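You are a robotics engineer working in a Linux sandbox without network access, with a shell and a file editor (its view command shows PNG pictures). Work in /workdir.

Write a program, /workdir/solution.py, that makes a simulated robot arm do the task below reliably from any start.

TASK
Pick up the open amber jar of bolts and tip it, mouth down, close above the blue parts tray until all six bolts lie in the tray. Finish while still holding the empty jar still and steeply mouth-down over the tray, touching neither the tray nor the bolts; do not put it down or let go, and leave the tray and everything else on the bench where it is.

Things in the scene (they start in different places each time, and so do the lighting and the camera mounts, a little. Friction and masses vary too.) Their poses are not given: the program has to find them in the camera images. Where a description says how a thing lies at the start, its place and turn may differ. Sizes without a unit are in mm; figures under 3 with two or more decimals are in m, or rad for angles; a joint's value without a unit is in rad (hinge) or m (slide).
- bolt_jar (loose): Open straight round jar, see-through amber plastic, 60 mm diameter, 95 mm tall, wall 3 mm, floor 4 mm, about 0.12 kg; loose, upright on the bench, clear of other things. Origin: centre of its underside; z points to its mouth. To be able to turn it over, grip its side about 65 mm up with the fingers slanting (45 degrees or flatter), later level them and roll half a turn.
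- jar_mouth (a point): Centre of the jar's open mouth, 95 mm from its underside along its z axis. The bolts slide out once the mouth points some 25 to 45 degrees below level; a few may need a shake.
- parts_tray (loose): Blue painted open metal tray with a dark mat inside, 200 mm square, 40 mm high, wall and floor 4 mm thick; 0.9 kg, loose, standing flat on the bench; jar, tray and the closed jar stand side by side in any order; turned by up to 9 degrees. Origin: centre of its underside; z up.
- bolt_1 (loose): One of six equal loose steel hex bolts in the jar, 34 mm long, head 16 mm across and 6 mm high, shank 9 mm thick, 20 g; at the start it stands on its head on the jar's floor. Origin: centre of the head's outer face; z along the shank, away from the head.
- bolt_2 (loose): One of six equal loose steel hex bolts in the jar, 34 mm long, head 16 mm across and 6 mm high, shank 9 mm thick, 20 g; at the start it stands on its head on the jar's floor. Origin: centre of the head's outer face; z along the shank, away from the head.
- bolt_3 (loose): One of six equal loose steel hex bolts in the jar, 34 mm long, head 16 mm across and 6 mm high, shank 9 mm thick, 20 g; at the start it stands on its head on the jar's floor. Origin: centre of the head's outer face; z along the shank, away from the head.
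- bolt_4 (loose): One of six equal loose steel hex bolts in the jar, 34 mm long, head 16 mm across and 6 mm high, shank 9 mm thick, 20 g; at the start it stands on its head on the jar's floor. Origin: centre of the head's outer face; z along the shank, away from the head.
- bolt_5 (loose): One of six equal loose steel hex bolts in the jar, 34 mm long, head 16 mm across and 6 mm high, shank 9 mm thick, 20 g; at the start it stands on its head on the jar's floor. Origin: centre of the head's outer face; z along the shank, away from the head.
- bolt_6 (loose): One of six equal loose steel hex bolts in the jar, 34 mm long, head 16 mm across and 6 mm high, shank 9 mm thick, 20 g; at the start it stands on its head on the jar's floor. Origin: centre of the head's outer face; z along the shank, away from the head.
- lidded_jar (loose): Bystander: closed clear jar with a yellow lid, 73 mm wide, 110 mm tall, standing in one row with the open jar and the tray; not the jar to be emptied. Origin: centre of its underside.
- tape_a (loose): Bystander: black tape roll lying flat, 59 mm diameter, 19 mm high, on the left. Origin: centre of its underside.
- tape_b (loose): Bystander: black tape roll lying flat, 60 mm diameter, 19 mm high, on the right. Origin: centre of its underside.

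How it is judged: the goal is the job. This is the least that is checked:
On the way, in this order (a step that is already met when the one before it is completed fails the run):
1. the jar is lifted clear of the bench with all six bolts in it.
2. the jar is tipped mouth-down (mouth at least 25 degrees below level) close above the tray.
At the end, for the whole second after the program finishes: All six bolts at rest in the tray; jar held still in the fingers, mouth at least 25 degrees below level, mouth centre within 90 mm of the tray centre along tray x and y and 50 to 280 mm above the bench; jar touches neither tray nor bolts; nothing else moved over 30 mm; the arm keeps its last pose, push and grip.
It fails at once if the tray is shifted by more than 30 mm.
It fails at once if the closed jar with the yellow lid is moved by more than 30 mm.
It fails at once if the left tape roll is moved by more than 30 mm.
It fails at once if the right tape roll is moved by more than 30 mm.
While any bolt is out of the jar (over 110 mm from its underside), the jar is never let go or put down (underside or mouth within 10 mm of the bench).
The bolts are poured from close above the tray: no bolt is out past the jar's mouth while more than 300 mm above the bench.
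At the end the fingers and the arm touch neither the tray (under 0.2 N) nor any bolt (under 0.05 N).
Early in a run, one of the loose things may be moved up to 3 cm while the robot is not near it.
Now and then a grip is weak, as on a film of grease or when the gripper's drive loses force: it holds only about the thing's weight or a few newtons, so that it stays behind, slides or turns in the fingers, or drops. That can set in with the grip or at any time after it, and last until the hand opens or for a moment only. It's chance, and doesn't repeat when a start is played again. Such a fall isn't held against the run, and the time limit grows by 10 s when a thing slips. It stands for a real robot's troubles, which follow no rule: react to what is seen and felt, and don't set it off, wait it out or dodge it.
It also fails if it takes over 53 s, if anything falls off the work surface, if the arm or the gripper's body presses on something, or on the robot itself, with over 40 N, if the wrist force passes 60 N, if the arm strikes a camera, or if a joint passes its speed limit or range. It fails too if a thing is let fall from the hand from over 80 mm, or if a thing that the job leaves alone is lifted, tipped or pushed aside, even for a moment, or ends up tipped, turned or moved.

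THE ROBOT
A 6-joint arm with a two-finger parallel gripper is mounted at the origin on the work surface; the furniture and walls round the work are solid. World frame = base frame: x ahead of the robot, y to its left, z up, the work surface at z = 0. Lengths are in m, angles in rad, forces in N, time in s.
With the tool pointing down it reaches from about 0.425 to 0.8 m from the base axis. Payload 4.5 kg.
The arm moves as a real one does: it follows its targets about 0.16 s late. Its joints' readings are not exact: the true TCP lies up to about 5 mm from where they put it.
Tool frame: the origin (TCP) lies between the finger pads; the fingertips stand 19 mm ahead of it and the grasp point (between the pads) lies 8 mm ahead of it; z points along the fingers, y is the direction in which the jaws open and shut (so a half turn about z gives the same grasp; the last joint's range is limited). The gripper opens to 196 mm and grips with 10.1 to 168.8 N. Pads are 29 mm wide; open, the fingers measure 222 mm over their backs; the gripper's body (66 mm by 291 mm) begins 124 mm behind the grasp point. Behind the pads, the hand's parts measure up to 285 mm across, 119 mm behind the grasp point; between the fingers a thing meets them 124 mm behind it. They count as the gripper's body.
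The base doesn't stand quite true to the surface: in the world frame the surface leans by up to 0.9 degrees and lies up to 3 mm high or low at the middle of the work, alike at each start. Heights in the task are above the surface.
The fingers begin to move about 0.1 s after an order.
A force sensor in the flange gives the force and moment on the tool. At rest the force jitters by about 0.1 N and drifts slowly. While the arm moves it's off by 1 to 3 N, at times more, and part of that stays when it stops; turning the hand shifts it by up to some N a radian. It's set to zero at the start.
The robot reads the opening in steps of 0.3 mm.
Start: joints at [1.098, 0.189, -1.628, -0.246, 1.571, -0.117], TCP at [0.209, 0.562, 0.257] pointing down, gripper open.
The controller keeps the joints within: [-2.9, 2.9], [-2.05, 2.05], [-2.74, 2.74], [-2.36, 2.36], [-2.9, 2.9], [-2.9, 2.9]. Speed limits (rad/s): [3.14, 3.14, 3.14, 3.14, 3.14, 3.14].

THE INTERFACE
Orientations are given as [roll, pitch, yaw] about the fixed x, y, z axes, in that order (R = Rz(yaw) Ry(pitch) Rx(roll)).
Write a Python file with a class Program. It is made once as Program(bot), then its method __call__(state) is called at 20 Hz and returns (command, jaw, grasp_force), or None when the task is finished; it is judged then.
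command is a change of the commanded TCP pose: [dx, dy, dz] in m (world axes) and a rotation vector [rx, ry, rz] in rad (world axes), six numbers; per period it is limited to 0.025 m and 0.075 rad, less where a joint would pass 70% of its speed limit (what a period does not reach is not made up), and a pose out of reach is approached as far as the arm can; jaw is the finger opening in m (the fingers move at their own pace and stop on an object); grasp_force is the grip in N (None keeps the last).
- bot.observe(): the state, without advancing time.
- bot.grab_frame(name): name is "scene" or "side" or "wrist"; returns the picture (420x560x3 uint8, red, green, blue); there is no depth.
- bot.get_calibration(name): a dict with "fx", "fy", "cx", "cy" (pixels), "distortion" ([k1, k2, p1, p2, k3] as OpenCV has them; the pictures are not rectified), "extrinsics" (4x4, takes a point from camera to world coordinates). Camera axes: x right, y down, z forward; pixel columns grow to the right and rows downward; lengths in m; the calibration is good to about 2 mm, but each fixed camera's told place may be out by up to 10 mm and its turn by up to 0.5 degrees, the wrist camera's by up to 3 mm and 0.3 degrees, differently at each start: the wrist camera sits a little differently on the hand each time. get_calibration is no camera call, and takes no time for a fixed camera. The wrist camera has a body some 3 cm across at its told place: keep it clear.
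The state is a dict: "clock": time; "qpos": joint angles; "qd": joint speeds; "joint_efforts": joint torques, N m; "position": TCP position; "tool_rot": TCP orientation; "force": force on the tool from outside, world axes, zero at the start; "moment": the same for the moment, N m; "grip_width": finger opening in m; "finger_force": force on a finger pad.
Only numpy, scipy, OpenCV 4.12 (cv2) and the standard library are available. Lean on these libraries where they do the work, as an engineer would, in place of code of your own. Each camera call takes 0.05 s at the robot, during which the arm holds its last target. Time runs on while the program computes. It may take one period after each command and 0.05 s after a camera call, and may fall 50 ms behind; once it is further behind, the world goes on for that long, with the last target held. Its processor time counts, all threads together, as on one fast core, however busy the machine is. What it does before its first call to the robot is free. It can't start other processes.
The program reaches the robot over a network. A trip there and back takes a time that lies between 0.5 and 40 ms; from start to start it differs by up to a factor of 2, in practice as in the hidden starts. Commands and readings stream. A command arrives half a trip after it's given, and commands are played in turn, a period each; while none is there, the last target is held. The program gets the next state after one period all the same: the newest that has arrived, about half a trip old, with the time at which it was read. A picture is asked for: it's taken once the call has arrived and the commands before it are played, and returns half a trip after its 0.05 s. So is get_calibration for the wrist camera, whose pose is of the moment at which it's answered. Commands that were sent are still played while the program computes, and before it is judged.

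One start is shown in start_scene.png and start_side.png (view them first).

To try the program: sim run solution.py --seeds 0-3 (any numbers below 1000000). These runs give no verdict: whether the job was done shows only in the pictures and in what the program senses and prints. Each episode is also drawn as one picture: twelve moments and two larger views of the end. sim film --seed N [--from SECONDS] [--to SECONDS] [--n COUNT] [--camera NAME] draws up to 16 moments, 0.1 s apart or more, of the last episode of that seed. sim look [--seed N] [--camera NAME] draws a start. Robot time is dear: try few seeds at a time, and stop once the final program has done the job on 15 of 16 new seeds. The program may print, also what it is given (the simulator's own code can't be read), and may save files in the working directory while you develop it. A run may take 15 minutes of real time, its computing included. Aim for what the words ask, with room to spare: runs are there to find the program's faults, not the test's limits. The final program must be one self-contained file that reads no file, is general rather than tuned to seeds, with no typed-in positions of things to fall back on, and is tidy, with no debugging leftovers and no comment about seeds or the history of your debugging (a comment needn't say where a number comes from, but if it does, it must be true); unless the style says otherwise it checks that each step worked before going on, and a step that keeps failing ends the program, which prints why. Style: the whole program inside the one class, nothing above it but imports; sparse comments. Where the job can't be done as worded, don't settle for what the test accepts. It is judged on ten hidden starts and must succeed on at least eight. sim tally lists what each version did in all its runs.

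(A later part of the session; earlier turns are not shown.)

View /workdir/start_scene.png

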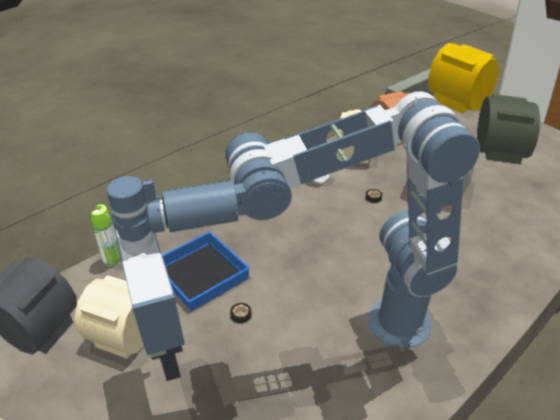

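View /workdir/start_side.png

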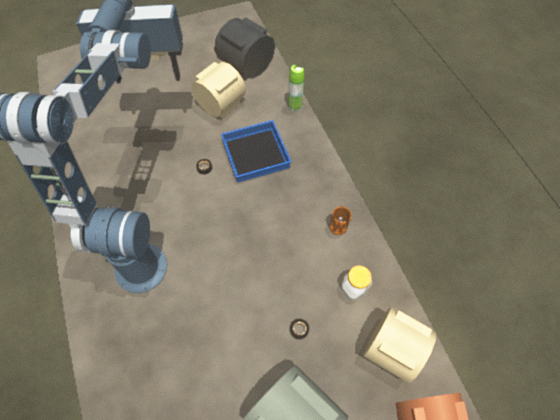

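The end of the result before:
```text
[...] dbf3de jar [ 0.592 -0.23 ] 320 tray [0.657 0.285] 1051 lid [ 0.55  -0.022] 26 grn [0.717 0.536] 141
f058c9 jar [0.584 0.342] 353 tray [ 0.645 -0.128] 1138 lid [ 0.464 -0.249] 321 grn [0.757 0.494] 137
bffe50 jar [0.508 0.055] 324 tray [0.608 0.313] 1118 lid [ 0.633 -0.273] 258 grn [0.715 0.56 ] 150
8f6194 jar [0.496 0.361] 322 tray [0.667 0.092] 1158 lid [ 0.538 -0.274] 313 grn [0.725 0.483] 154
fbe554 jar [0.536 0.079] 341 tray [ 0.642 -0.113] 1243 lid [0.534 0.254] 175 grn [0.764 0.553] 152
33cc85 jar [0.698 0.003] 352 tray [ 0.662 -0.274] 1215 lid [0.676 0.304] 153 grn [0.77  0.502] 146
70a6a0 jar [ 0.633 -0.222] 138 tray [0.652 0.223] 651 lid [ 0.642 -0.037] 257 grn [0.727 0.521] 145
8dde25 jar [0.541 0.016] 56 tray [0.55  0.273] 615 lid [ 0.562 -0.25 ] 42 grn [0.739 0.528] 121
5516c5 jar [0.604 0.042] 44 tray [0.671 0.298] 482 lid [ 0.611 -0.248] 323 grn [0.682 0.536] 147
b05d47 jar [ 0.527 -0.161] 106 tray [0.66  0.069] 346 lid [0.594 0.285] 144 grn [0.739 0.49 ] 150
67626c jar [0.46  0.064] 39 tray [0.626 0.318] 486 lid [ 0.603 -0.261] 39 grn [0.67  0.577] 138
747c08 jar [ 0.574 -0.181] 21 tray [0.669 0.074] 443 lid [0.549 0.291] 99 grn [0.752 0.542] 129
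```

```bash
cd /workdir; cat > m2.py <<'E'
import pickle,glob,numpy as np,cv2,os
fs=sorted(glob.glob('data/start_*'),key=os.path.getmtime)
def proj(c,P):
    T=np.linalg.inv(c['extrinsics']);K=np.array([[c['fx'],0,c['cx']],[0,c['fy'],c['cy']],[0,0,1]])
    return cv2.projectPoints(np.array(P,float),cv2.Rodrigues(T[:3,:3])[0],T[:3,3],K,c['distortion'])[0].reshape(-1,2)
J=[(.592,-.23),(.584,.342),(.508,.055),(.496,.361),(.536,.079),(.698,.003),(.633,-.222),(.541,.016),(.604,.042),(.527,-.161),(.46,.064),(.574,-.181)]
rows=[];tops=[]
for f,j in zip(fs,J):
    im,c=pickle.load(open(f,'rb'))['side']
    u,v=proj(c,[[*j,.047]])[0].astype(int)
    cr=im[v-22:v+22,u-22:u+22]; h=cv2.cvtColor(cr,cv2.COLOR_RGB2HSV)
    print(np.percentile(h[17:27,17:27].reshape(-1,3),[10,50,90],axis=0).T.round().tolist(),np.median(h[:4,:4].reshape(-1,3),0))
    rows.append(cv2.resize(cr[:,:,::-1],None,fx=5,fy=5,interpolation=0))
    xs,ys=np.meshgrid(np.arange(.0,.9,.0025),np.arange(.8,-.8,-.0025))
    uv=proj(c,np.c_[xs.ravel(),ys.ravel(),0*xs.ravel()]).astype('f4').reshape(*xs.shape,2)
    t=cv2.remap(im,uv[...,0],uv[...,1],1)[:,:,::-1].copy()
    for y in (-.4,0,.4): cv2.line(t,(0,int((.8-y)/.0025)),(360,int((.8-y)/.0025)),(0,0,255))
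    for x in (.2,.4,.6,.8): cv2.line(t,(int(x/.0025),0),(int(x/.0025),640),(0,0,255))
    tops.append(t)
cv2.imwrite('pics/m.png',np.vstack([np.hstack(rows[:6]),np.hstack(rows[6:])]))
cv2.imwrite('pics/k.png',np.vstack([np.hstack(tops[:6]),np.hstack(tops[6:])]))
E
python3 m2.py
```

View /workdir/pics/m.png

View /workdir/pics/k.png

```text
[[11.0, 14.0, 90.0], [15.0, 116.0, 198.0], [102.0, 145.0, 203.0]] [ 21.   36.5 175.5]
[[14.0, 15.0, 16.0], [189.0, 206.0, 229.0], [114.0, 125.0, 138.0]] [ 19.  49. 145.]
[[13.0, 15.0, 16.0], [82.0, 181.0, 195.0], [105.0, 121.0, 165.0]] [ 20.5  36.  138. ]
[[13.0, 15.0, 16.0], [168.0, 188.0, 213.0], [93.0, 100.0, 114.0]] [ 22.  66. 116.]
[[8.0, 14.0, 16.0], [38.0, 178.0, 212.0], [89.0, 114.0, 182.0]] [ 18.  53. 135.]
[[10.0, 14.0, 16.0], [51.0, 184.0, 220.0], [97.0, 110.0, 183.0]] [ 18.5  36.  137. ]
[[11.0, 13.0, 14.0], [82.0, 165.0, 194.0], [93.0, 132.0, 183.0]] [ 20.  44. 154.]
[[13.0, 14.0, 15.0], [132.0, 164.0, 201.0], [98.0, 129.0, 181.0]] [ 21.   39.5 141. ]
[[12.0, 13.0, 14.0], [58.0, 163.0, 179.0], [125.0, 142.0, 162.0]] [ 19.5  46.5 141. ]
[[12.0, 13.0, 15.0], [102.0, 160.0, 183.0], [125.0, 164.0, 238.0]] [ 19.   53.5 161.5]
[[13.0, 14.0, 15.0], [102.0, 160.0, 196.0], [100.0, 132.0, 184.0]] [ 21.   41.  172.5]
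[[12.0, 13.0, 15.0], [59.0, 156.0, 178.0], [109.0, 135.0, 192.0]] [ 20.   38.5 151. ]
```

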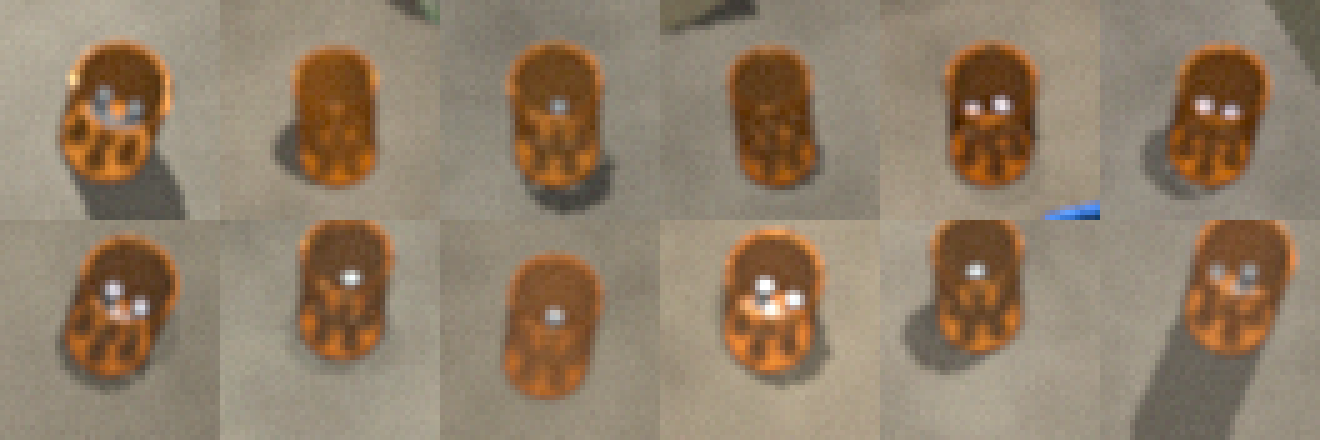

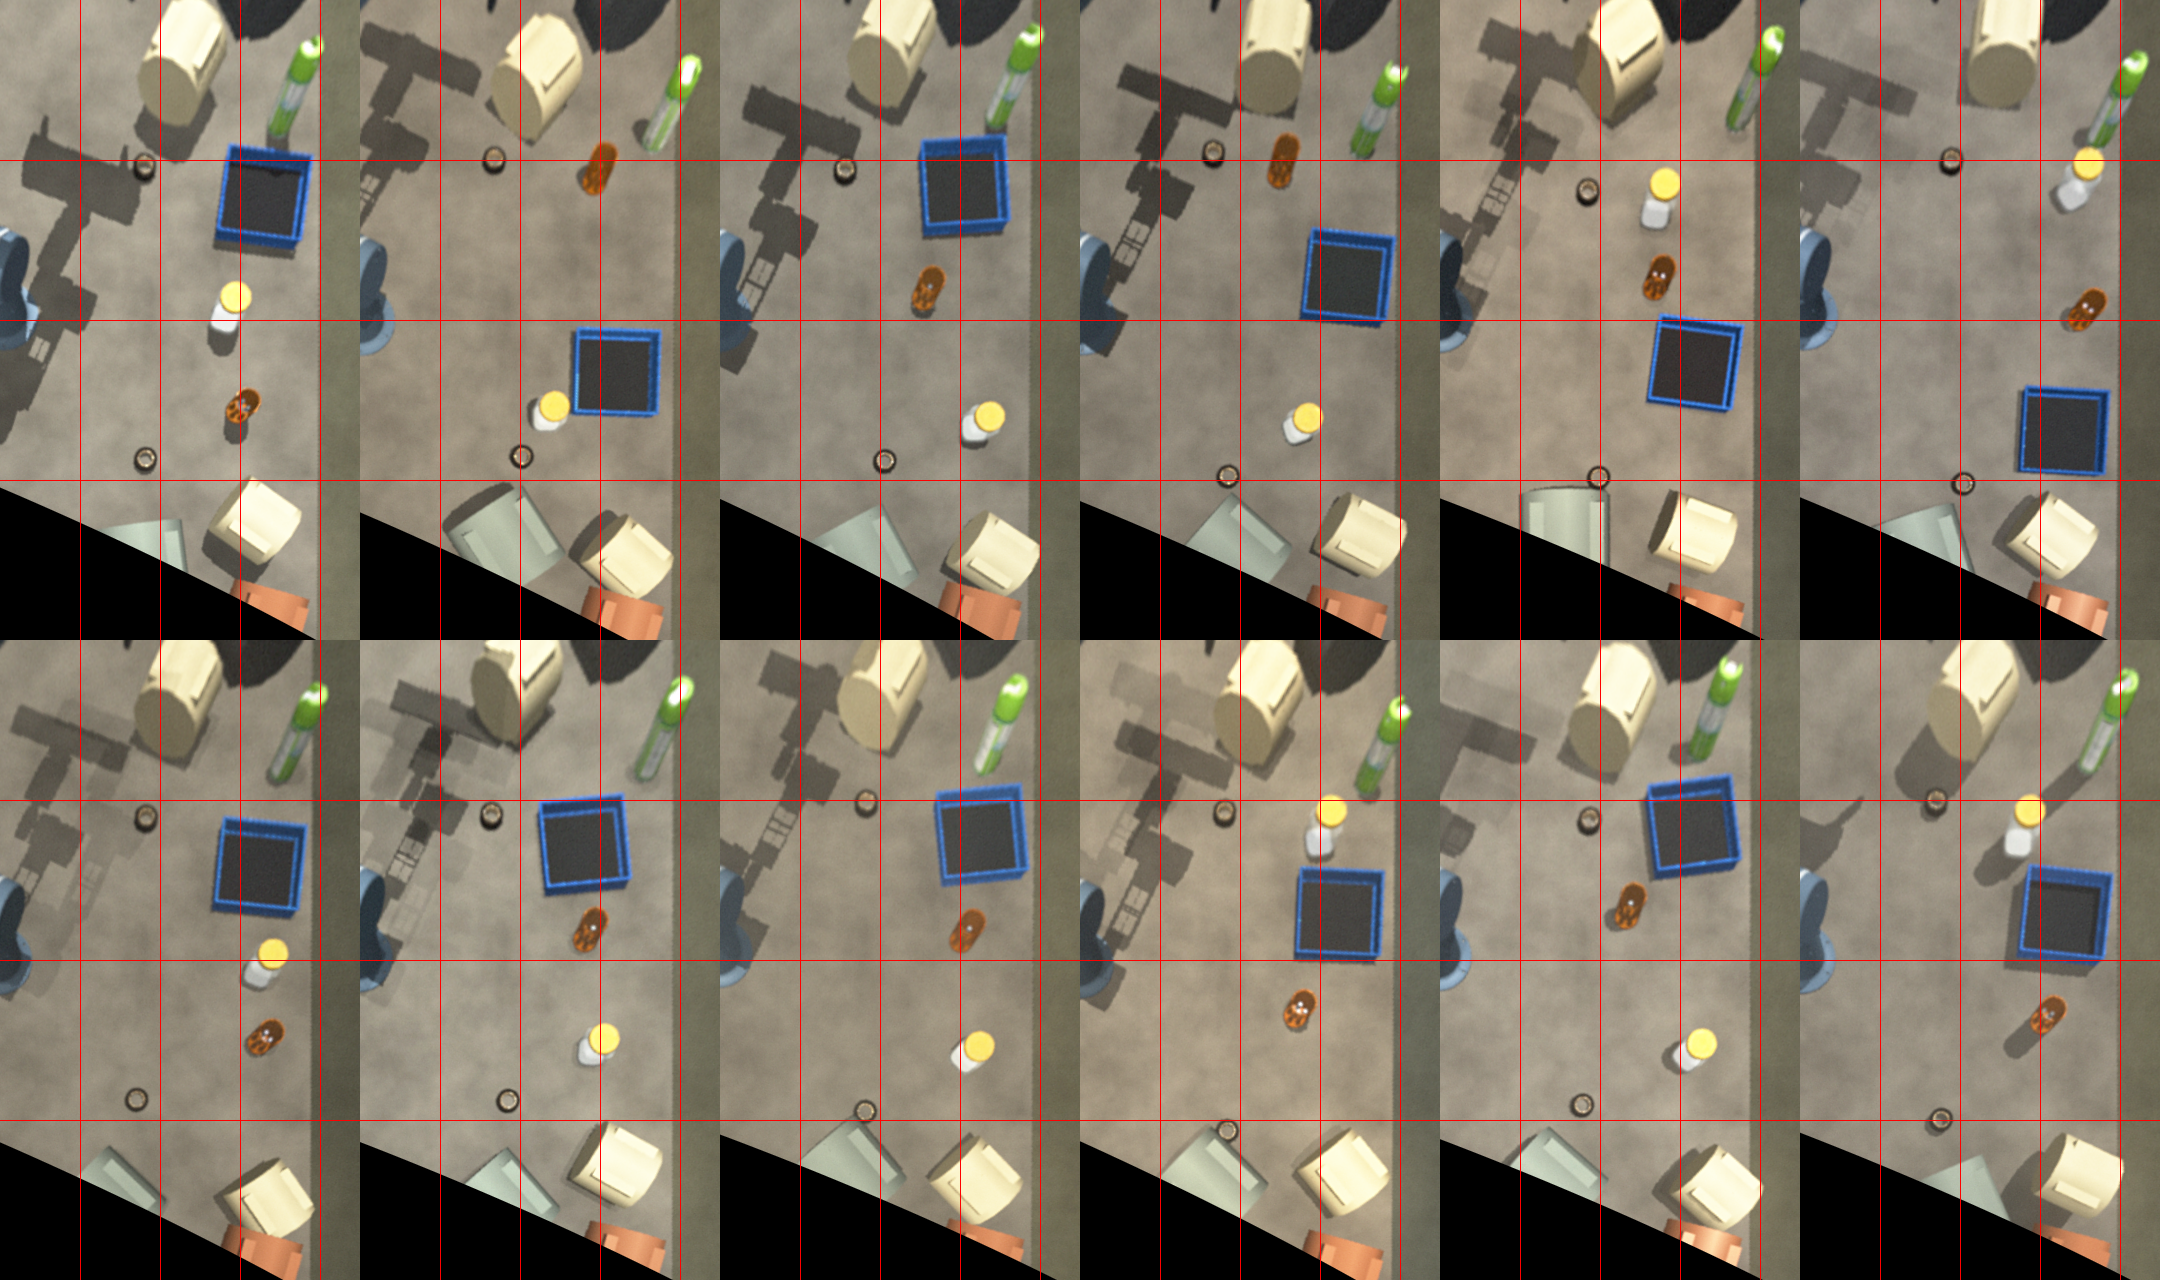

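```bash
cd /workdir; cat > solution.py <<'E'
import cv2
import numpy as np
from scipy.interpolate import PchipInterpolator
from scipy.optimize import least_squares
from scipy.spatial.transform import Rotation


class Program:
    """Grips the jar from the side, carries it to the tray and rolls it mouth-down."""

    class Failed(Exception):
        pass

    SHOULDER, UPPER, FORE, OFFSET, WRIST, TOOL = 0.2644, 0.3739, 0.3106, 0.0701, 0.2245, 0.2986
    LIMITS = np.array([2.9, 2.05, 2.74, 2.36, 2.9, 2.9]) - 0.03
    CAMERA = np.array([0.076, 0.008, -0.226])
    BODY_ROW = 292  # the gripper's body fills the wrist picture below this row
    PAD, GRIP_HEIGHT, SLANT = 0.008, 0.062, np.radians(20)
    OPEN, GRIP_FORCE = 0.12, 70.0
    LANE = 0.42  # the hand stays this near the middle of the bench
    COLOURS = {"jar": ((5, 110, 35), (19, 255, 255)),
               "tray": ((102, 125, 45), (118, 255, 255)),
               "lid": ((21, 105, 130), (33, 255, 255))}

    def __init__(self, bot):
        self.bot = bot
        self.state = bot.observe()
        self.q = np.array(self.state["qpos"])
        self.jaw = self.OPEN
        turn = np.linspace(0, 2 * np.pi, 32, endpoint=False)
        self.compass = np.c_[np.cos(turn), np.sin(turn)]
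        self.shapes = {"jar": self.cylinder(0.03, 0, 0.095),
                       "lid": self.cylinder(0.034, 0.096, 0.11),
                       "tray": self.grid([-0.1, 0.1], [-0.1, 0.1], [0, 0.04])}
        self.steps = self.job()

    def __call__(self, state):
        self.state = state
        try:
            return next(self.steps, None)
        except self.Failed as why:
            print("Stopped:", why)
            return None

    # Geometry

    def cylinder(self, radius, *heights):
        return np.vstack([np.c_[radius * self.compass, np.full(len(self.compass), z)] for z in heights])

    @staticmethod
    def grid(*axes):
        return np.stack(np.meshgrid(*axes), -1).reshape(-1, 3).astype(float)

    @staticmethod
    def turn(axes, *angles):
        return Rotation.from_euler(axes, np.stack(np.broadcast_arrays(*angles), -1)).as_matrix()

    def attitude(self, heading, slant, roll=0.0):
        """Fingers along the heading, slanting down; at no roll the camera is underneath."""
        return self.turn("ZYZ", heading, np.pi / 2 + slant, roll)

    def forward(self, q):
        q1, q2, q3, q4, q5, q6 = np.moveaxis(q, -1, 0)
        links = ((self.UPPER, q2), (self.FORE, q2 - q3), (self.WRIST, q2 - q3 + q4))
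        out = sum(n * np.sin(a) for n, a in links)
        up = sum(n * np.cos(a) for n, a in links) + self.SHOULDER
        rot = self.turn("ZYZ", q1, q2 - q3 + q4, q5 - np.pi / 2) @ self.turn("YZ", np.pi / 2, q6 + np.pi)
        c, s = np.cos(q1), np.sin(q1)
        wrist = np.stack([out * c - self.OFFSET * s, out * s + self.OFFSET * c, up], -1)
        return wrist + self.TOOL * rot[..., 2], rot

    def inverse(self, pos, rot):
        """Joints with the elbow up and the wrist link hanging (joint 5 negative); NaN out of reach."""
        wrist = pos - self.TOOL * rot[..., 2]
        with np.errstate(invalid="ignore"):
            out = np.sqrt(wrist[..., 0] ** 2 + wrist[..., 1] ** 2 - self.OFFSET ** 2)
            q1 = np.arctan2(wrist[..., 1], wrist[..., 0]) - np.arctan2(self.OFFSET, out)
            ahead = rot[..., 0, 2] * np.cos(q1) + rot[..., 1, 2] * np.sin(q1)
            q5 = -np.arccos(rot[..., 0, 2] * np.sin(q1) - rot[..., 1, 2] * np.cos(q1))
            lean = np.arctan2(rot[..., 2, 2], -ahead) % (2 * np.pi)
            x = out - self.WRIST * np.sin(lean)
            z = wrist[..., 2] - self.WRIST * np.cos(lean) - self.SHOULDER
            bend = np.arccos((x * x + z * z - self.UPPER ** 2 - self.FORE ** 2) / (2 * self.UPPER * self.FORE))
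        q2 = np.arctan2(x, z) - np.arctan2(self.FORE * np.sin(bend), self.UPPER + self.FORE * np.cos(bend))
        link = np.stack([np.sin(lean) * np.cos(q1), np.sin(lean) * np.sin(q1), np.cos(lean)], -1)
        q6 = np.arctan2(-(link * rot[..., 1]).sum(-1), (link * rot[..., 0]).sum(-1))
        return np.stack([q1, q2, -bend, lean - q2 - bend, q5, q6], -1)

    def joints(self, points, headings, slants, rolls=0.0, n=8):
        """Joint path along straight pieces between grasp-point poses."""
        keys = np.column_stack([points] + [np.broadcast_to(a, len(points)) for a in (headings, slants, rolls)])
        keys = np.vstack([np.linspace(a, b, n, endpoint=False) for a, b in zip(keys, keys[1:])] + [keys[-1]])
        rot = self.attitude(*keys[:, 3:].T)
        return self.inverse(keys[:, :3] - self.PAD * rot[..., 2], rot)

    # Vision

    def look(self, camera):
        cal = self.bot.get_calibration(camera)
        return {"name": camera, "hsv": cv2.cvtColor(self.bot.grab_frame(camera), cv2.COLOR_RGB2HSV),
                "K": np.array([[cal["fx"], 0, cal["cx"]], [0, cal["fy"], cal["cy"]], [0, 0, 1]]),
                "distortion": np.array(cal["distortion"]), "pose": np.array(cal["extrinsics"])}

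    def outlines(self, view, kind):
        """Per blob of the colour: how far it extends in each direction, and which of those are not cut off."""
        mask = cv2.inRange(view["hsv"], *self.COLOURS[kind])
        if view["name"] == "wrist":
            mask = mask[:self.BODY_ROW]
        mask = cv2.morphologyEx(mask, cv2.MORPH_CLOSE, np.ones((3, 3), np.uint8))
        mask = cv2.morphologyEx(mask, cv2.MORPH_OPEN, np.ones((2, 2) if kind == "tray" else (3, 3), np.uint8))
        contours = cv2.findContours(mask, cv2.RETR_EXTERNAL, cv2.CHAIN_APPROX_SIMPLE)[0]
        found = []
        for hull in sorted(map(cv2.convexHull, contours), key=cv2.contourArea, reverse=True)[:5]:
            if cv2.contourArea(hull) < 120:
                break
            flat = cv2.undistortPoints(hull.astype(float), view["K"], view["distortion"])[:, 0]
            extent = flat @ self.compass.T * view["K"][0, 0] + 0.5
            tips = hull[extent.argmax(0), 0]
            whole = ((tips > 1) & (tips < np.array(mask.shape[::-1]) - 2)).all(1)
            if whole.sum() >= 10:
                found.append((extent.max(0), whole, flat.mean(0)))
        return found

    def misfit(self, view, outline, points):
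        local = (points - view["pose"][:3, 3]) @ view["pose"][:3, :3]
        extent = (local[:, :2] / local[:, 2:] @ self.compass.T).max(0) * view["K"][0, 0]
        return (extent - outline[0])[outline[1]]

    def locate(self, view, kind, near=None):
        """Place (x, y, z, yaw) of a thing standing on the bench, from its silhouette; None if none fits."""
        shape, eye = self.shapes[kind], view["pose"][:3, 3]
        height_slack = 0.003 if view["name"] != "wrist" else 0.02
        best, best_error = None, 0.004
        for outline in self.outlines(view, kind):
            def residual(p):
                points = shape @ self.turn("z", p[3]).T + p[:3]
                return np.r_[self.misfit(view, outline, points), p[2] / height_slack, p[3] * (kind != "tray")]

            ray = view["pose"][:3, :3] @ np.r_[outline[2], 1]
            start = near if near is not None else eye + ray * (shape[:, 2].mean() - eye[2]) / ray[2]
            fit = least_squares(residual, [*start[:2], 0, 0], loss="soft_l1", x_scale=[.01, .01, .01, .1], max_nfev=20)
            error = np.abs(fit.fun[:-2]).mean() * np.linalg.norm(fit.x[:3] - eye) / view["K"][0, 0]
            if error < best_error and 0.3 < np.hypot(*fit.x[:2]) < 0.9 and abs(fit.x[1]) < self.LANE + 0.05:
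                best, best_error = fit.x, error
        return best

    def survey(self):
        missing = set(self.shapes)
        for _ in range(3):
            view = self.look("side")
            for kind in sorted(missing):
                place = self.locate(view, kind)
                if place is not None:
                    self.things[kind] = place
                    missing.remove(kind)
            if not missing:
                return
        if set(self.shapes) - set(self.things):
            raise self.Failed(f"cannot find: {', '.join(sorted(missing))}")

    # Planning

    def clearance(self, path, holding=False):
        """Least room along a joint path, to the bench, the things on it and the robot's own base."""
        if not (np.abs(path) < self.LIMITS).all() or np.abs(np.diff(path, axis=0)).max() > 1:
            return -1.0
        pos, rot = self.forward(path)
        half = 0.043 if holding else self.OPEN / 2 + 0.013
        parts = [(self.grid([-0.033, 0.033], np.linspace(-0.146, 0.146, 9), [-0.116, -0.18, -0.245]), 0),
                 (self.grid([-0.015, 0.015], [-half, half], [0.019, -0.03, -0.075]), 0),
                 (self.CAMERA[None], 0.02),
                 (self.grid([0], [0], [-0.27, -0.3, -0.335]), 0.045)]
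        if holding:
            parts.append((self.shapes["jar"][::4] @ self.held[1].T + self.held[0], 0))
        radius = np.concatenate([np.full(len(p), r) for p, r in parts])
        p = np.vstack([p for p, _ in parts]) @ rot.transpose(0, 2, 1) + pos[:, None]
        lid, tray = self.things["lid"], self.things["tray"]
        in_tray = (p - tray[:3]) @ self.turn("z", tray[3])
        solids = [(np.linalg.norm(p[..., :2] - lid[:2], axis=-1) - 0.043, p[..., 2] - 0.11),
                  (np.abs(in_tray[..., :2]).max(-1) - 0.1, p[..., 2] - 0.04),
                  (np.linalg.norm(p[..., :2], axis=-1) - 0.11, p[..., 2] - 0.6)]
        room = np.min([np.maximum(*s) for s in solids] + [p[..., 2] - 0.015, self.LANE - np.abs(p[..., 1])], 0)
        return (room - radius).min()

    def best(self, options, what, holding=False):
        """The roomiest of (path, cost, result) options; room beyond 4 cm earns nothing."""
        rated = [(min(self.clearance(path, holding), 0.04), cost, result) for path, cost, result in options]
        room, _, result = max(rated, key=lambda r: r[0] - r[1])
        if room < 0.008:
            raise self.Failed(f"no clear way to {what}")
        return result

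    def approach(self, jar, heading, slant):
        grasp = jar[:3] + [0, 0, self.GRIP_HEIGHT]
        return np.array([grasp + [-0.03 * np.cos(heading), -0.03 * np.sin(heading), 0.05], grasp])

    def plan_grasp(self):
        jar = self.things["jar"]
        options = []
        for slant in self.SLANT + np.radians([0, 7, 14]):
            for swing in np.radians(np.arange(-48, 49, 6)):
                heading = np.arctan2(jar[1], jar[0]) + swing
                path = self.joints(self.approach(jar, heading, slant), heading, slant, n=2)
                cost = 0.006 * np.abs(path[:, 4] + np.pi / 2).max() + 0.08 * (slant - self.SLANT)
                options.append((path, np.nan_to_num(cost), (heading, slant)))
        return self.best(options, "grip the jar")

    def pour_keys(self, heading, side):
        """Grasp points, slants and rolls that keep the mouth low over the tray while the hand rolls."""
        rolls = np.radians([0, 45, 90, 110, 130, 148, 163])
        slants = np.radians([20, 20, 20, 20, 15, 7, 0])
        heights = [0.15, 0.15, 0.15, 0.148, 0.143, 0.135, 0.122]
        rot = self.attitude(heading, slants, side * rolls)
        mouth = rot @ (self.held[0] + 0.095 * self.held[1][:, 2] - [0, 0, self.PAD])
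        points = self.things["tray"][:3] - mouth - 0.025 * (rot @ self.held[1][:, 2])
        points[:, 2] = heights
        return points, slants, side * rolls

    def plan_pour(self):
        tray = self.things["tray"]
        options = []
        for side in (-1, 1):
            for swing in np.radians(np.arange(-42, 43, 6)):
                heading = np.arctan2(tray[1], tray[0]) + swing
                points, slants, rolls = self.pour_keys(heading, side)
                path = self.joints(points, heading, slants, rolls, n=2)
                cost = 0.006 * np.abs(path[:, 4] + np.pi / 2).max()
                options.append((path, np.nan_to_num(cost), (heading, side)))
        return self.best(options, "pour", holding=True)

    # Motion

    def command(self, q):
        (p0, r0), (p1, r1) = self.forward(self.q), self.forward(q)
        self.q = q
        return np.r_[p1 - p0, Rotation.from_matrix(r1 @ r0.T).as_rotvec()], self.jaw, self.GRIP_FORCE

    def wait(self, seconds):
        for _ in range(round(seconds / 0.05)):
            yield self.command(self.q)

    def move(self, path, pace=1.0, ramp=8):
        """Follows a joint path from the present target; pace is the share of top speed."""
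        path = np.vstack([self.q, path])
        pos, rot = self.forward(path)
        turns = Rotation.from_matrix(rot[1:] @ rot[:-1].transpose(0, 2, 1)).magnitude()
        periods = np.max([np.abs(np.diff(path, axis=0)).max(1) / 0.08, turns / 0.065,
                          np.linalg.norm(np.diff(pos, axis=0), axis=1) / 0.02], 0) / pace
        clock = np.r_[0, np.cumsum(periods + 1e-6)]
        speed = np.convolve(np.ones(int(np.ceil(clock[-1]))), np.hanning(ramp + 2)[1:-1])
        start = np.array(self.state["force"])
        for t in np.cumsum(speed) / speed.sum() * clock[-1]:
            if np.linalg.norm(self.state["force"] - start) > 25:
                raise self.Failed("the hand met something")
            yield self.command(np.array([np.interp(t, clock, joint) for joint in path.T]))

    def flip_wrist(self, goal):
        """Joint 5 crosses zero, where the wrist is singular, while the other joints stand still."""
        middle = (self.q + goal) / 2
        keys = np.array([self.q, middle, middle, goal])
        keys[1:3, 4] = 0.25, -0.25
        yield from self.move(PchipInterpolator([0, 1, 1.3, 2.3], keys)(np.linspace(0, 2.3, 60)))
        yield from self.wait(0.4)
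        if np.abs(self.state["qpos"] - self.q).max() > 0.3:
            raise self.Failed("the wrist did not turn over")
        self.q = np.array(self.state["qpos"])

    # The job

    def job(self):
        self.things = {}
        self.survey()
        heading, slant = self.plan_grasp()
        above = self.approach(self.things["jar"], heading, slant)[0]
        high = np.r_[above[:2], 0.24]
        yield from self.flip_wrist(self.joints([high, high], heading, slant)[-1])
        self.survey()
        self.look("scene"); self.look("wrist")
        print(self.things, np.degrees([heading, slant]))
        above = self.approach(self.things["jar"], heading, slant)[0]
        yield from self.move(self.joints([high, above], heading, slant), 0.7)
        yield from self.wait(0.4)
        self.look("scene"); self.look("side")
        jar = self.locate(self.look("wrist"), "jar", self.things["jar"])
        print(jar)
        grasp = self.approach(jar, heading, slant)[1]
        yield from self.move(self.joints([above, grasp], heading, slant), 0.4)
        yield from self.wait(0.4)
        print(self.locate(self.look("wrist"), "jar", jar))
        self.jaw = 0.0
        yield from self.wait(1.2)
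        print(self.locate(self.look("wrist"), "jar", jar), self.state)
        self.look("scene"); self.look("side")
        rot = self.attitude(heading, slant)
        self.held = (rot.T @ [0, 0, -self.GRIP_HEIGHT] + [0, 0, self.PAD], rot.T)
        up = np.r_[grasp[:2], 0.21]
        yield from self.move(self.joints([grasp, up], heading, slant), 0.5)
        yield from self.wait(0.3)
        self.look("wrist"); self.look("scene"); self.look("side")
        h2, side = self.plan_pour()
        print(np.degrees(h2), side)
        points, slants, rolls = self.pour_keys(h2, side)
        yield from self.move(self.joints([up, np.r_[points[0, :2], 0.21], points[0]], [heading, h2, h2], [slant, slants[0], slants[0]]), 0.6)
        path = self.joints(points, h2, slants, rolls)
        for a, b in ((0, 17), (17, 33), (33, 41), (41, 49)):
            self.look("wrist"); self.look("scene"); self.look("side")
            yield from self.move(path[a:b], 0.5)
            yield from self.wait(0.4)
        self.look("wrist"); self.look("scene"); self.look("side")
        yield from self.wait(1)
        self.look("wrist"); self.look("scene"); self.look("side")
E
cat > tail.py <<'E'


import pickle, hashlib
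_Base = Program
class Program(_Base):
    def __init__(self, bot):
        self._views=[]; self._states=[]
        super().__init__(bot)
        self._id=hashlib.md5(np.array(bot.get_calibration('side')['extrinsics']).tobytes()).hexdigest()[:6]
        print('id',self._id)
    def look(self, camera):
        v=super().look(camera); self._views.append(dict(v,state=dict(self.state),q=self.q.copy(),held=getattr(self,'held',None),things=dict(self.things))); return v
    def __call__(self, state):
        try: r=super().__call__(state)
        except Exception:
            import traceback; print(traceback.format_exc()); r=None
        self._states.append(dict(state,qc=self.q.copy(),jaw=self.jaw))
        if r is None:
            pickle.dump((self._views,self._states),open(f'/workdir/data/run_{self._id}.pkl','wb'))
        return r
E
cat > t.py <<'E'
import pickle,glob,numpy as np,time,os
from solution import Program
np.set_printoptions(precision=3,suppress=True,linewidth=200)
class Bot:
    def __init__(s,d): s.d=d
    def observe(s): return dict(qpos=np.array([1.098,0.189,-1.628,-0.246,1.571,-0.117]),force=np.zeros(3))
    def grab_frame(s,n): return s.d[n][0]
    def get_calibration(s,n): return s.d[n][1]
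if __name__=='__main__':
  for f in sorted(glob.glob('data/start_*'),key=os.path.getmtime):
    p=Program(Bot(pickle.load(open(f,'rb')))); p.things={}
    t=time.time(); p.survey(); t1=time.time(); h,s=p.plan_grasp(); t2=time.time()
    path=p.joints(p.approach(p.things['jar'],h,s),h,s)
    rot=p.attitude(h,s); p.held=(rot.T@[0,0,-p.GRIP_HEIGHT]+[0,0,p.PAD],rot.T)
    h2,side=p.plan_pour(); pts,sl,ro=p.pour_keys(h2,side); pp=p.joints(pts,h2,sl,ro)
    print(f[-10:-4],p.things,'\n   ',np.degrees([h,s,h2]),side,path[-1],round(p.clearance(path),3),pp[-1],round(p.clearance(pp,True),3),np.diff([t,t1,t2,time.time()]))
    P,R=p.forward(path[-1]); assert np.allclose(R,rot)
E
python3 t.py
```

```text
Traceback (most recent call last):
  File "/workdir/t.py", line 12, in <module>
    t=time.time(); p.survey(); t1=time.time(); h,s=p.plan_grasp(); t2=time.time()
                   ~~~~~~~~^^
  File "/workdir/solution.py", line 152, in survey
    place = self.locate(view, kind)
  File "/workdir/solution.py", line 141, in locate
    fit = least_squares(residual, [*start[:2], 0, 0], loss="soft_l1", x_scale=[.01, .01, .01, .1], max_nfev=20)
  File "/workdir/solution.py", line 137, in residual
    return np.r_[self.misfit(view, outline, points), p[2] / height_slack, p[3] * (kind != "tray")]
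                 ~~~~~~~~~~~^^^^^^^^^^^^^^^^^^^^^^^
  File "/workdir/solution.py", line 126, in misfit
    extent = (local[:, :2] / local[:, 2:] @ self.compass.T).max(0) * view["K"][0, 0]
              ~~~~~~~~~~~~~^~~~~~~~~~~~~~
ValueError: operands could not be broadcast together with shapes (3,2,3) (3,62,3)
```

```bash
cd /workdir; sed -i 's/self.turn("z", p\[3\])/self.turn("zy", p[3], 0)/; s/self.turn("z", tray\[3\])/self.turn("zy", tray[3], 0)/' solution.py; python3 t.py
```

```text
Traceback (most recent call last):
  File "/workdir/t.py", line 12, in <module>
    t=time.time(); p.survey(); t1=time.time(); h,s=p.plan_grasp(); t2=time.time()
                   ~~~~~~~~^^
  File "/workdir/solution.py", line 159, in survey
    raise self.Failed(f"cannot find: {', '.join(sorted(missing))}")
solution.Program.Failed: cannot find: lid
```

```bash
cd /workdir; cat > m3.py <<'E'
import pickle,glob,numpy as np,cv2,os
from t import *
fs=sorted(glob.glob('data/start_*'),key=os.path.getmtime)
def proj(c,P):
    T=np.linalg.inv(c['extrinsics']);K=np.array([[c['fx'],0,c['cx']],[0,c['fy'],c['cy']],[0,0,1]])
    return cv2.projectPoints(np.array(P,float),cv2.Rodrigues(T[:3,:3])[0],T[:3,3],K,c['distortion'])[0].reshape(-1,2)
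J=[(.55,-.022),(.464,-.249),(.633,-.273),(.538,-.274),(.534,.254),(.676,.304),(.642,-.037),(.562,-.25),(.611,-.248),(.594,.285),(.603,-.261),(.549,.291)]
rows=[]
for f,j in zip(fs,J):
    im,c=pickle.load(open(f,'rb'))['side']
    u,v=proj(c,[[*j,.11]])[0].astype(int)
    cr=im[v-22:v+22,u-22:u+22]; h=cv2.cvtColor(cr,cv2.COLOR_RGB2HSV)
    print(np.percentile(h[17:27,17:27].reshape(-1,3),[10,50,90],axis=0).T.round().tolist(), np.percentile(cv2.cvtColor(im,cv2.COLOR_RGB2HSV)[345:360,385:410].reshape(-1,3),[50,90],axis=0).T.tolist())
    rows.append(cv2.resize(cr[:,:,::-1],None,fx=5,fy=5,interpolation=0))
cv2.imwrite('pics/m.png',np.vstack([np.hstack(rows[:6]),np.hstack(rows[6:])]))
E
python3 m3.py
```

View /workdir/pics/m.png

```text
[[21.0, 30.0, 30.0], [73.0, 101.0, 158.0], [195.0, 255.0, 255.0]] [[27.0, 28.0], [32.0, 44.0], [252.0, 254.0]]
[[27.0, 27.0, 27.0], [137.0, 144.0, 150.0], [253.0, 254.0, 254.0]] [[23.0, 26.0], [59.0, 77.0], [120.0, 252.0]]
[[27.0, 27.0, 27.0], [132.0, 138.0, 145.0], [252.0, 253.0, 254.0]] [[22.0, 24.600000000000023], [39.0, 66.60000000000002], [142.0, 147.0]]
[[26.0, 26.0, 27.0], [138.0, 144.0, 150.0], [251.0, 252.0, 253.0]] [[24.0, 25.0], [63.0, 71.0], [200.0, 245.0]]
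[[28.0, 28.0, 29.0], [130.0, 138.0, 145.0], [254.0, 254.0, 254.0]] [[27.0, 28.0], [38.0, 51.0], [253.0, 254.0]]
[[26.0, 27.0, 27.0], [127.0, 138.0, 144.0], [252.0, 253.0, 254.0]] [[26.0, 26.0], [32.0, 40.0], [251.0, 252.0]]
[[26.0, 27.0, 27.0], [137.0, 144.0, 150.0], [249.0, 250.0, 251.0]] [[23.0, 26.0], [52.0, 76.0], [149.0, 250.0]]
[[28.0, 29.0, 29.0], [106.0, 123.0, 133.0], [254.0, 255.0, 255.0]] [[27.0, 28.0], [31.0, 36.0], [253.0, 254.0]]
[[26.0, 26.0, 26.0], [137.0, 142.0, 149.0], [251.0, 252.0, 253.0]] [[25.0, 26.0], [58.0, 76.0], [246.0, 252.0]]
[[28.0, 28.0, 28.0], [127.0, 135.0, 142.0], [254.0, 254.0, 255.0]] [[27.0, 28.0], [44.0, 87.0], [254.0, 255.0]]
[[26.0, 29.0, 30.0], [97.0, 116.0, 141.0], [255.0, 255.0, 255.0]] [[22.0, 29.0], [58.0, 77.0], [118.0, 254.0]]
[[25.0, 27.0, 27.0], [126.0, 133.0, 139.0], [253.0, 253.0, 254.0]] [[23.0, 26.0], [63.0, 72.0], [126.0, 251.0]]
```

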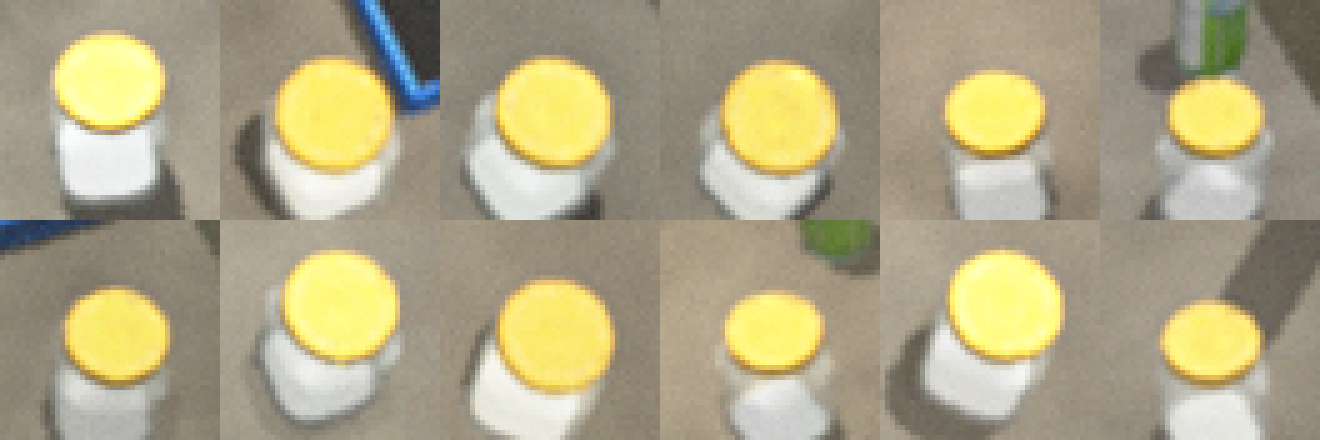

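```bash
cd /workdir; python3 - <<'E'
s=open('solution.py').read()
s=s.replace('''        mask = cv2.morphologyEx(mask, cv2.MORPH_OPEN, np.ones((2, 2) if kind == "tray" else (3, 3), np.uint8))
''','''        cv2.drawContours(mask, cv2.findContours(mask, cv2.RETR_EXTERNAL, cv2.CHAIN_APPROX_SIMPLE)[0], -1, 255, -1)
        if kind != "tray":
            mask = cv2.morphologyEx(mask, cv2.MORPH_OPEN, np.ones((3, 3), np.uint8))
''').replace('(21, 105, 130)','(21, 100, 130)').replace('axis=-1) - 0.043','axis=-1) - 0.047')
s=s.replace("            if error < best_error and","            if getattr(self,'dbg',0): print('     ',kind,fit.x,round(error,4))\n            if error < best_error and")
open('solution.py','w').write(s)
E
sed -i 's/p.things={}/p.things={}; p.dbg=1/' t.py; python3 t.py
```

```text
      jar [ 0.643 -0.664  0.001 -0.777] 0.0298
      jar [ 0.592 -0.23  -0.     0.06 ] 0.0007
      lid [ 0.561  0.004 -0.    -0.167] 0.0011
      tray [ 0.65   0.292  0.002 -0.13 ] 0.001
dbf3de {'jar': array([ 0.592, -0.23 , -0.   ,  0.06 ]), 'lid': array([ 0.561,  0.004, -0.   , -0.167]), 'tray': array([ 0.65 ,  0.292,  0.002, -0.13 ])} 
    [-9.225 20.    24.194] -1 [-0.736  0.584 -1.703  1.264 -2.107 -0.218] 0.029 [ 0.219  0.593 -1.801  0.747 -1.774 -2.845] 0.012 [0.071 0.05  0.048]
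      jar [ 0.633 -0.681  0.001  0.013] 0.0349
      jar [ 0.585  0.341 -0.    -0.068] 0.0011
      lid [ 0.466 -0.246 -0.001  0.028] 0.0012
      tray [ 0.633 -0.138  0.    -0.033] 0.001
f058c9 {'jar': array([ 0.585,  0.341, -0.   , -0.068]), 'lid': array([ 0.466, -0.246, -0.001,  0.028]), 'tray': array([ 0.633, -0.138,  0.   , -0.033])} 
    [ 60.262  20.    -54.269] 1 [ 0.047  0.909 -1.135  1.694 -2.487 -0.494] 0.029 [ 0.071  0.719 -1.548  0.874 -0.552  2.845] 0.021 [0.067 0.06  0.067]
      jar [ 0.652 -0.676  0.001  0.957] 0.0337
      jar [0.508 0.052 0.    0.107] 0.0007
      lid [ 0.636 -0.27  -0.001  0.023] 0.0013
      tray [0.602 0.321 0.002 0.072] 0.0017
bffe50 {'jar': array([0.508, 0.052, 0.   , 0.107]), 'lid': array([ 0.636, -0.27 , -0.001,  0.023]), 'tray': array([0.602, 0.321, 0.002, 0.072])} 
    [-12.133  20.     58.076] -1 [ 0.181  0.349 -2.105  1.063 -1.203  0.141] 0.029 [-0.002  0.677 -1.634  0.831 -2.586 -2.845] 0.021 [0.084 0.055 0.058]
      jar [ 0.636 -0.68   0.001 -0.756] 0.0338
      jar [ 0.496  0.36  -0.    -0.028] 0.0007
      lid [ 0.542 -0.273 -0.002  0.06 ] 0.002
      tray [ 0.659  0.096  0.001 -0.105] 0.001
8f6194 {'jar': array([ 0.496,  0.36 , -0.   , -0.028]), 'lid': array([ 0.542, -0.273, -0.002,  0.06 ]), 'tray': array([ 0.659,  0.096,  0.001, -0.105])} 
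    [71.997 20.     8.255] 1 [ 0.04   0.957 -1.149  1.845 -2.65  -0.746] 0.022 [ 0.     0.507 -1.971  0.663 -1.715  2.845] 0.028 [0.083 0.055 0.06 ]
      jar [ 0.66  -0.68   0.001  0.047] 0.0316
      jar [ 0.535  0.08  -0.    -0.072] 0.0007
      lid [ 0.537  0.263 -0.     0.005] 0.001
      tray [ 0.629 -0.116  0.001 -0.129] 0.0012
fbe554 {'jar': array([ 0.535,  0.08 , -0.   , -0.072]), 'lid': array([ 0.537,  0.263, -0.   ,  0.005]), 'tray': array([ 0.629, -0.116,  0.001, -0.129])} 
    [-15.537  20.    -22.405] -1 [ 0.312  0.47  -1.912  1.171 -1.027  0.222] 0.023 [-0.255  0.469 -2.045  0.628 -1.435 -2.845] 0.029 [0.09  0.064 0.063]
      jar [ 0.62  -0.678  0.001  2.967] 0.0112
      jar [ 0.715 -0.724 -0.001 -0.12 ] 0.0095
      jar [ 0.697  0.002 -0.    -0.099] 0.0008
      lid [ 0.679  0.31  -0.    -0.046] 0.0011
      tray [ 0.65  -0.283  0.001 -0.064] 0.0011
33cc85 {'jar': array([ 0.697,  0.002, -0.   , -0.099]), 'lid': array([ 0.679,  0.31 , -0.   , -0.046]), 'tray': array([ 0.65 , -0.283,  0.001, -0.064])} 
    [ -5.797  20.    -53.504] 1 [-0.094  0.663 -1.53   1.297 -1.564  0.002] 0.029 [-0.229  0.729 -1.527  0.885 -0.866  2.845] 0.019 [0.105 0.067 0.062]
      jar [ 0.65  -0.679  0.001 -0.192] 0.0327
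      jar [ 0.646 -0.208 -0.    -0.135] 0.0006
      lid [ 0.645 -0.034 -0.001  0.088] 0.001
      tray [ 0.64   0.22  -0.001 -0.086] 0.0014
70a6a0 {'jar': array([ 0.646, -0.208, -0.   , -0.135]), 'lid': array([ 0.645, -0.034, -0.001,  0.088]), 'tray': array([ 0.64 ,  0.22 , -0.001, -0.086])} 
    [-5.833 20.    12.985] 1 [-0.637  0.67  -1.534  1.338 -2.07  -0.2  ] 0.029 [ 0.269  0.538 -1.91   0.693 -1.528  2.845] 0.029 [0.078 0.054 0.068]
      jar [ 0.65  -0.67   0.001  0.042] 0.0333
      jar [ 0.561  0.049 -0.    -0.065] 0.0008
      lid [ 0.578 -0.231 -0.001  0.023] 0.0009
      tray [ 0.553  0.276 -0.     0.112] 0.001
8dde25 {'jar': array([ 0.561,  0.049, -0.   , -0.065]), 'lid': array([ 0.578, -0.231, -0.001,  0.023]), 'tray': array([ 0.553,  0.276, -0.   ,  0.112])} 
    [-1.042 20.    56.498] -1 [-0.06   0.386 -2.035  1.07  -1.61  -0.014] 0.029 [-0.104  0.562 -1.863  0.716 -2.661 -2.845] 0.019 [0.076 0.068 0.062]
      jar [ 0.645 -0.662  0.001  0.053] 0.0295
      jar [ 0.602  0.047 -0.     0.146] 0.0009
      lid [ 0.613 -0.245 -0.001  0.222] 0.0012
      tray [ 0.644  0.299 -0.     0.104] 0.0009
5516c5 {'jar': array([ 0.602,  0.047, -0.   ,  0.146]), 'lid': array([ 0.613, -0.245, -0.001,  0.222]), 'tray': array([ 0.644,  0.299, -0.   ,  0.104])} 
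    [-1.495 20.    54.898] -1 [-0.048  0.47  -1.89   1.131 -1.592 -0.008] 0.029 [-0.03   0.731 -1.524  0.887 -2.559 -2.845] 0.019 [0.073 0.059 0.054]
      jar [ 0.657 -0.695  0.001 -0.01 ] 0.034
      jar [ 0.537 -0.14   0.    -0.008] 0.0006
      lid [ 0.596  0.295 -0.001 -0.051] 0.0017
      tray [ 0.641  0.105 -0.001 -0.039] 0.0014
b05d47 {'jar': array([ 0.537, -0.14 ,  0.   , -0.008]), 'lid': array([ 0.596,  0.295, -0.001, -0.051]), 'tray': array([ 0.641,  0.105, -0.001, -0.039])} 
    [-20.607  20.     15.303] 1 [-0.406  0.369 -2.061  1.061 -1.614 -0.016] 0.029 [-0.071  0.477 -2.031  0.635 -1.909  2.845] 0.029 [0.073 0.052 0.051]
      jar [ 0.597 -0.672  0.001  0.458] 0.0073
      jar [ 0.466  0.106 -0.001 -0.217] 0.001
      jar [ 0.697 -0.715 -0.001 -0.103] 0.0135
      lid [ 0.619 -0.242 -0.001  0.004] 0.0012
      tray [ 0.625  0.32  -0.002  0.13 ] 0.0012
67626c {'jar': array([ 0.466,  0.106, -0.001, -0.217]), 'lid': array([ 0.619, -0.242, -0.001,  0.004]), 'tray': array([ 0.625,  0.32 , -0.002,  0.13 ])} 
    [-11.203  20.     57.087] -1 [ 0.433  0.362 -2.107  1.095 -0.986  0.243] 0.029 [ 0.001  0.716 -1.555  0.871 -2.567 -2.845] 0.019 [0.082 0.056 0.052]
      jar [ 0.663 -0.676  0.001  2.363] 0.0338
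      jar [ 0.603 -0.155  0.    -0.105] 0.0007
      lid [ 0.545  0.292 -0.001 -0.009] 0.0011
      tray [ 0.652  0.1    0.002 -0.096] 0.0013
747c08 {'jar': array([ 0.603, -0.155,  0.   , -0.105]), 'lid': array([ 0.545,  0.292, -0.001, -0.009]), 'tray': array([ 0.652,  0.1  ,  0.002, -0.096])} 
    [-20.409  20.     20.715] 1 [-0.371  0.506 -1.822  1.162 -1.585 -0.005] 0.029 [-0.151  0.505 -1.974  0.662 -2.083  2.845] 0.028 [0.083 0.065 0.063]
```

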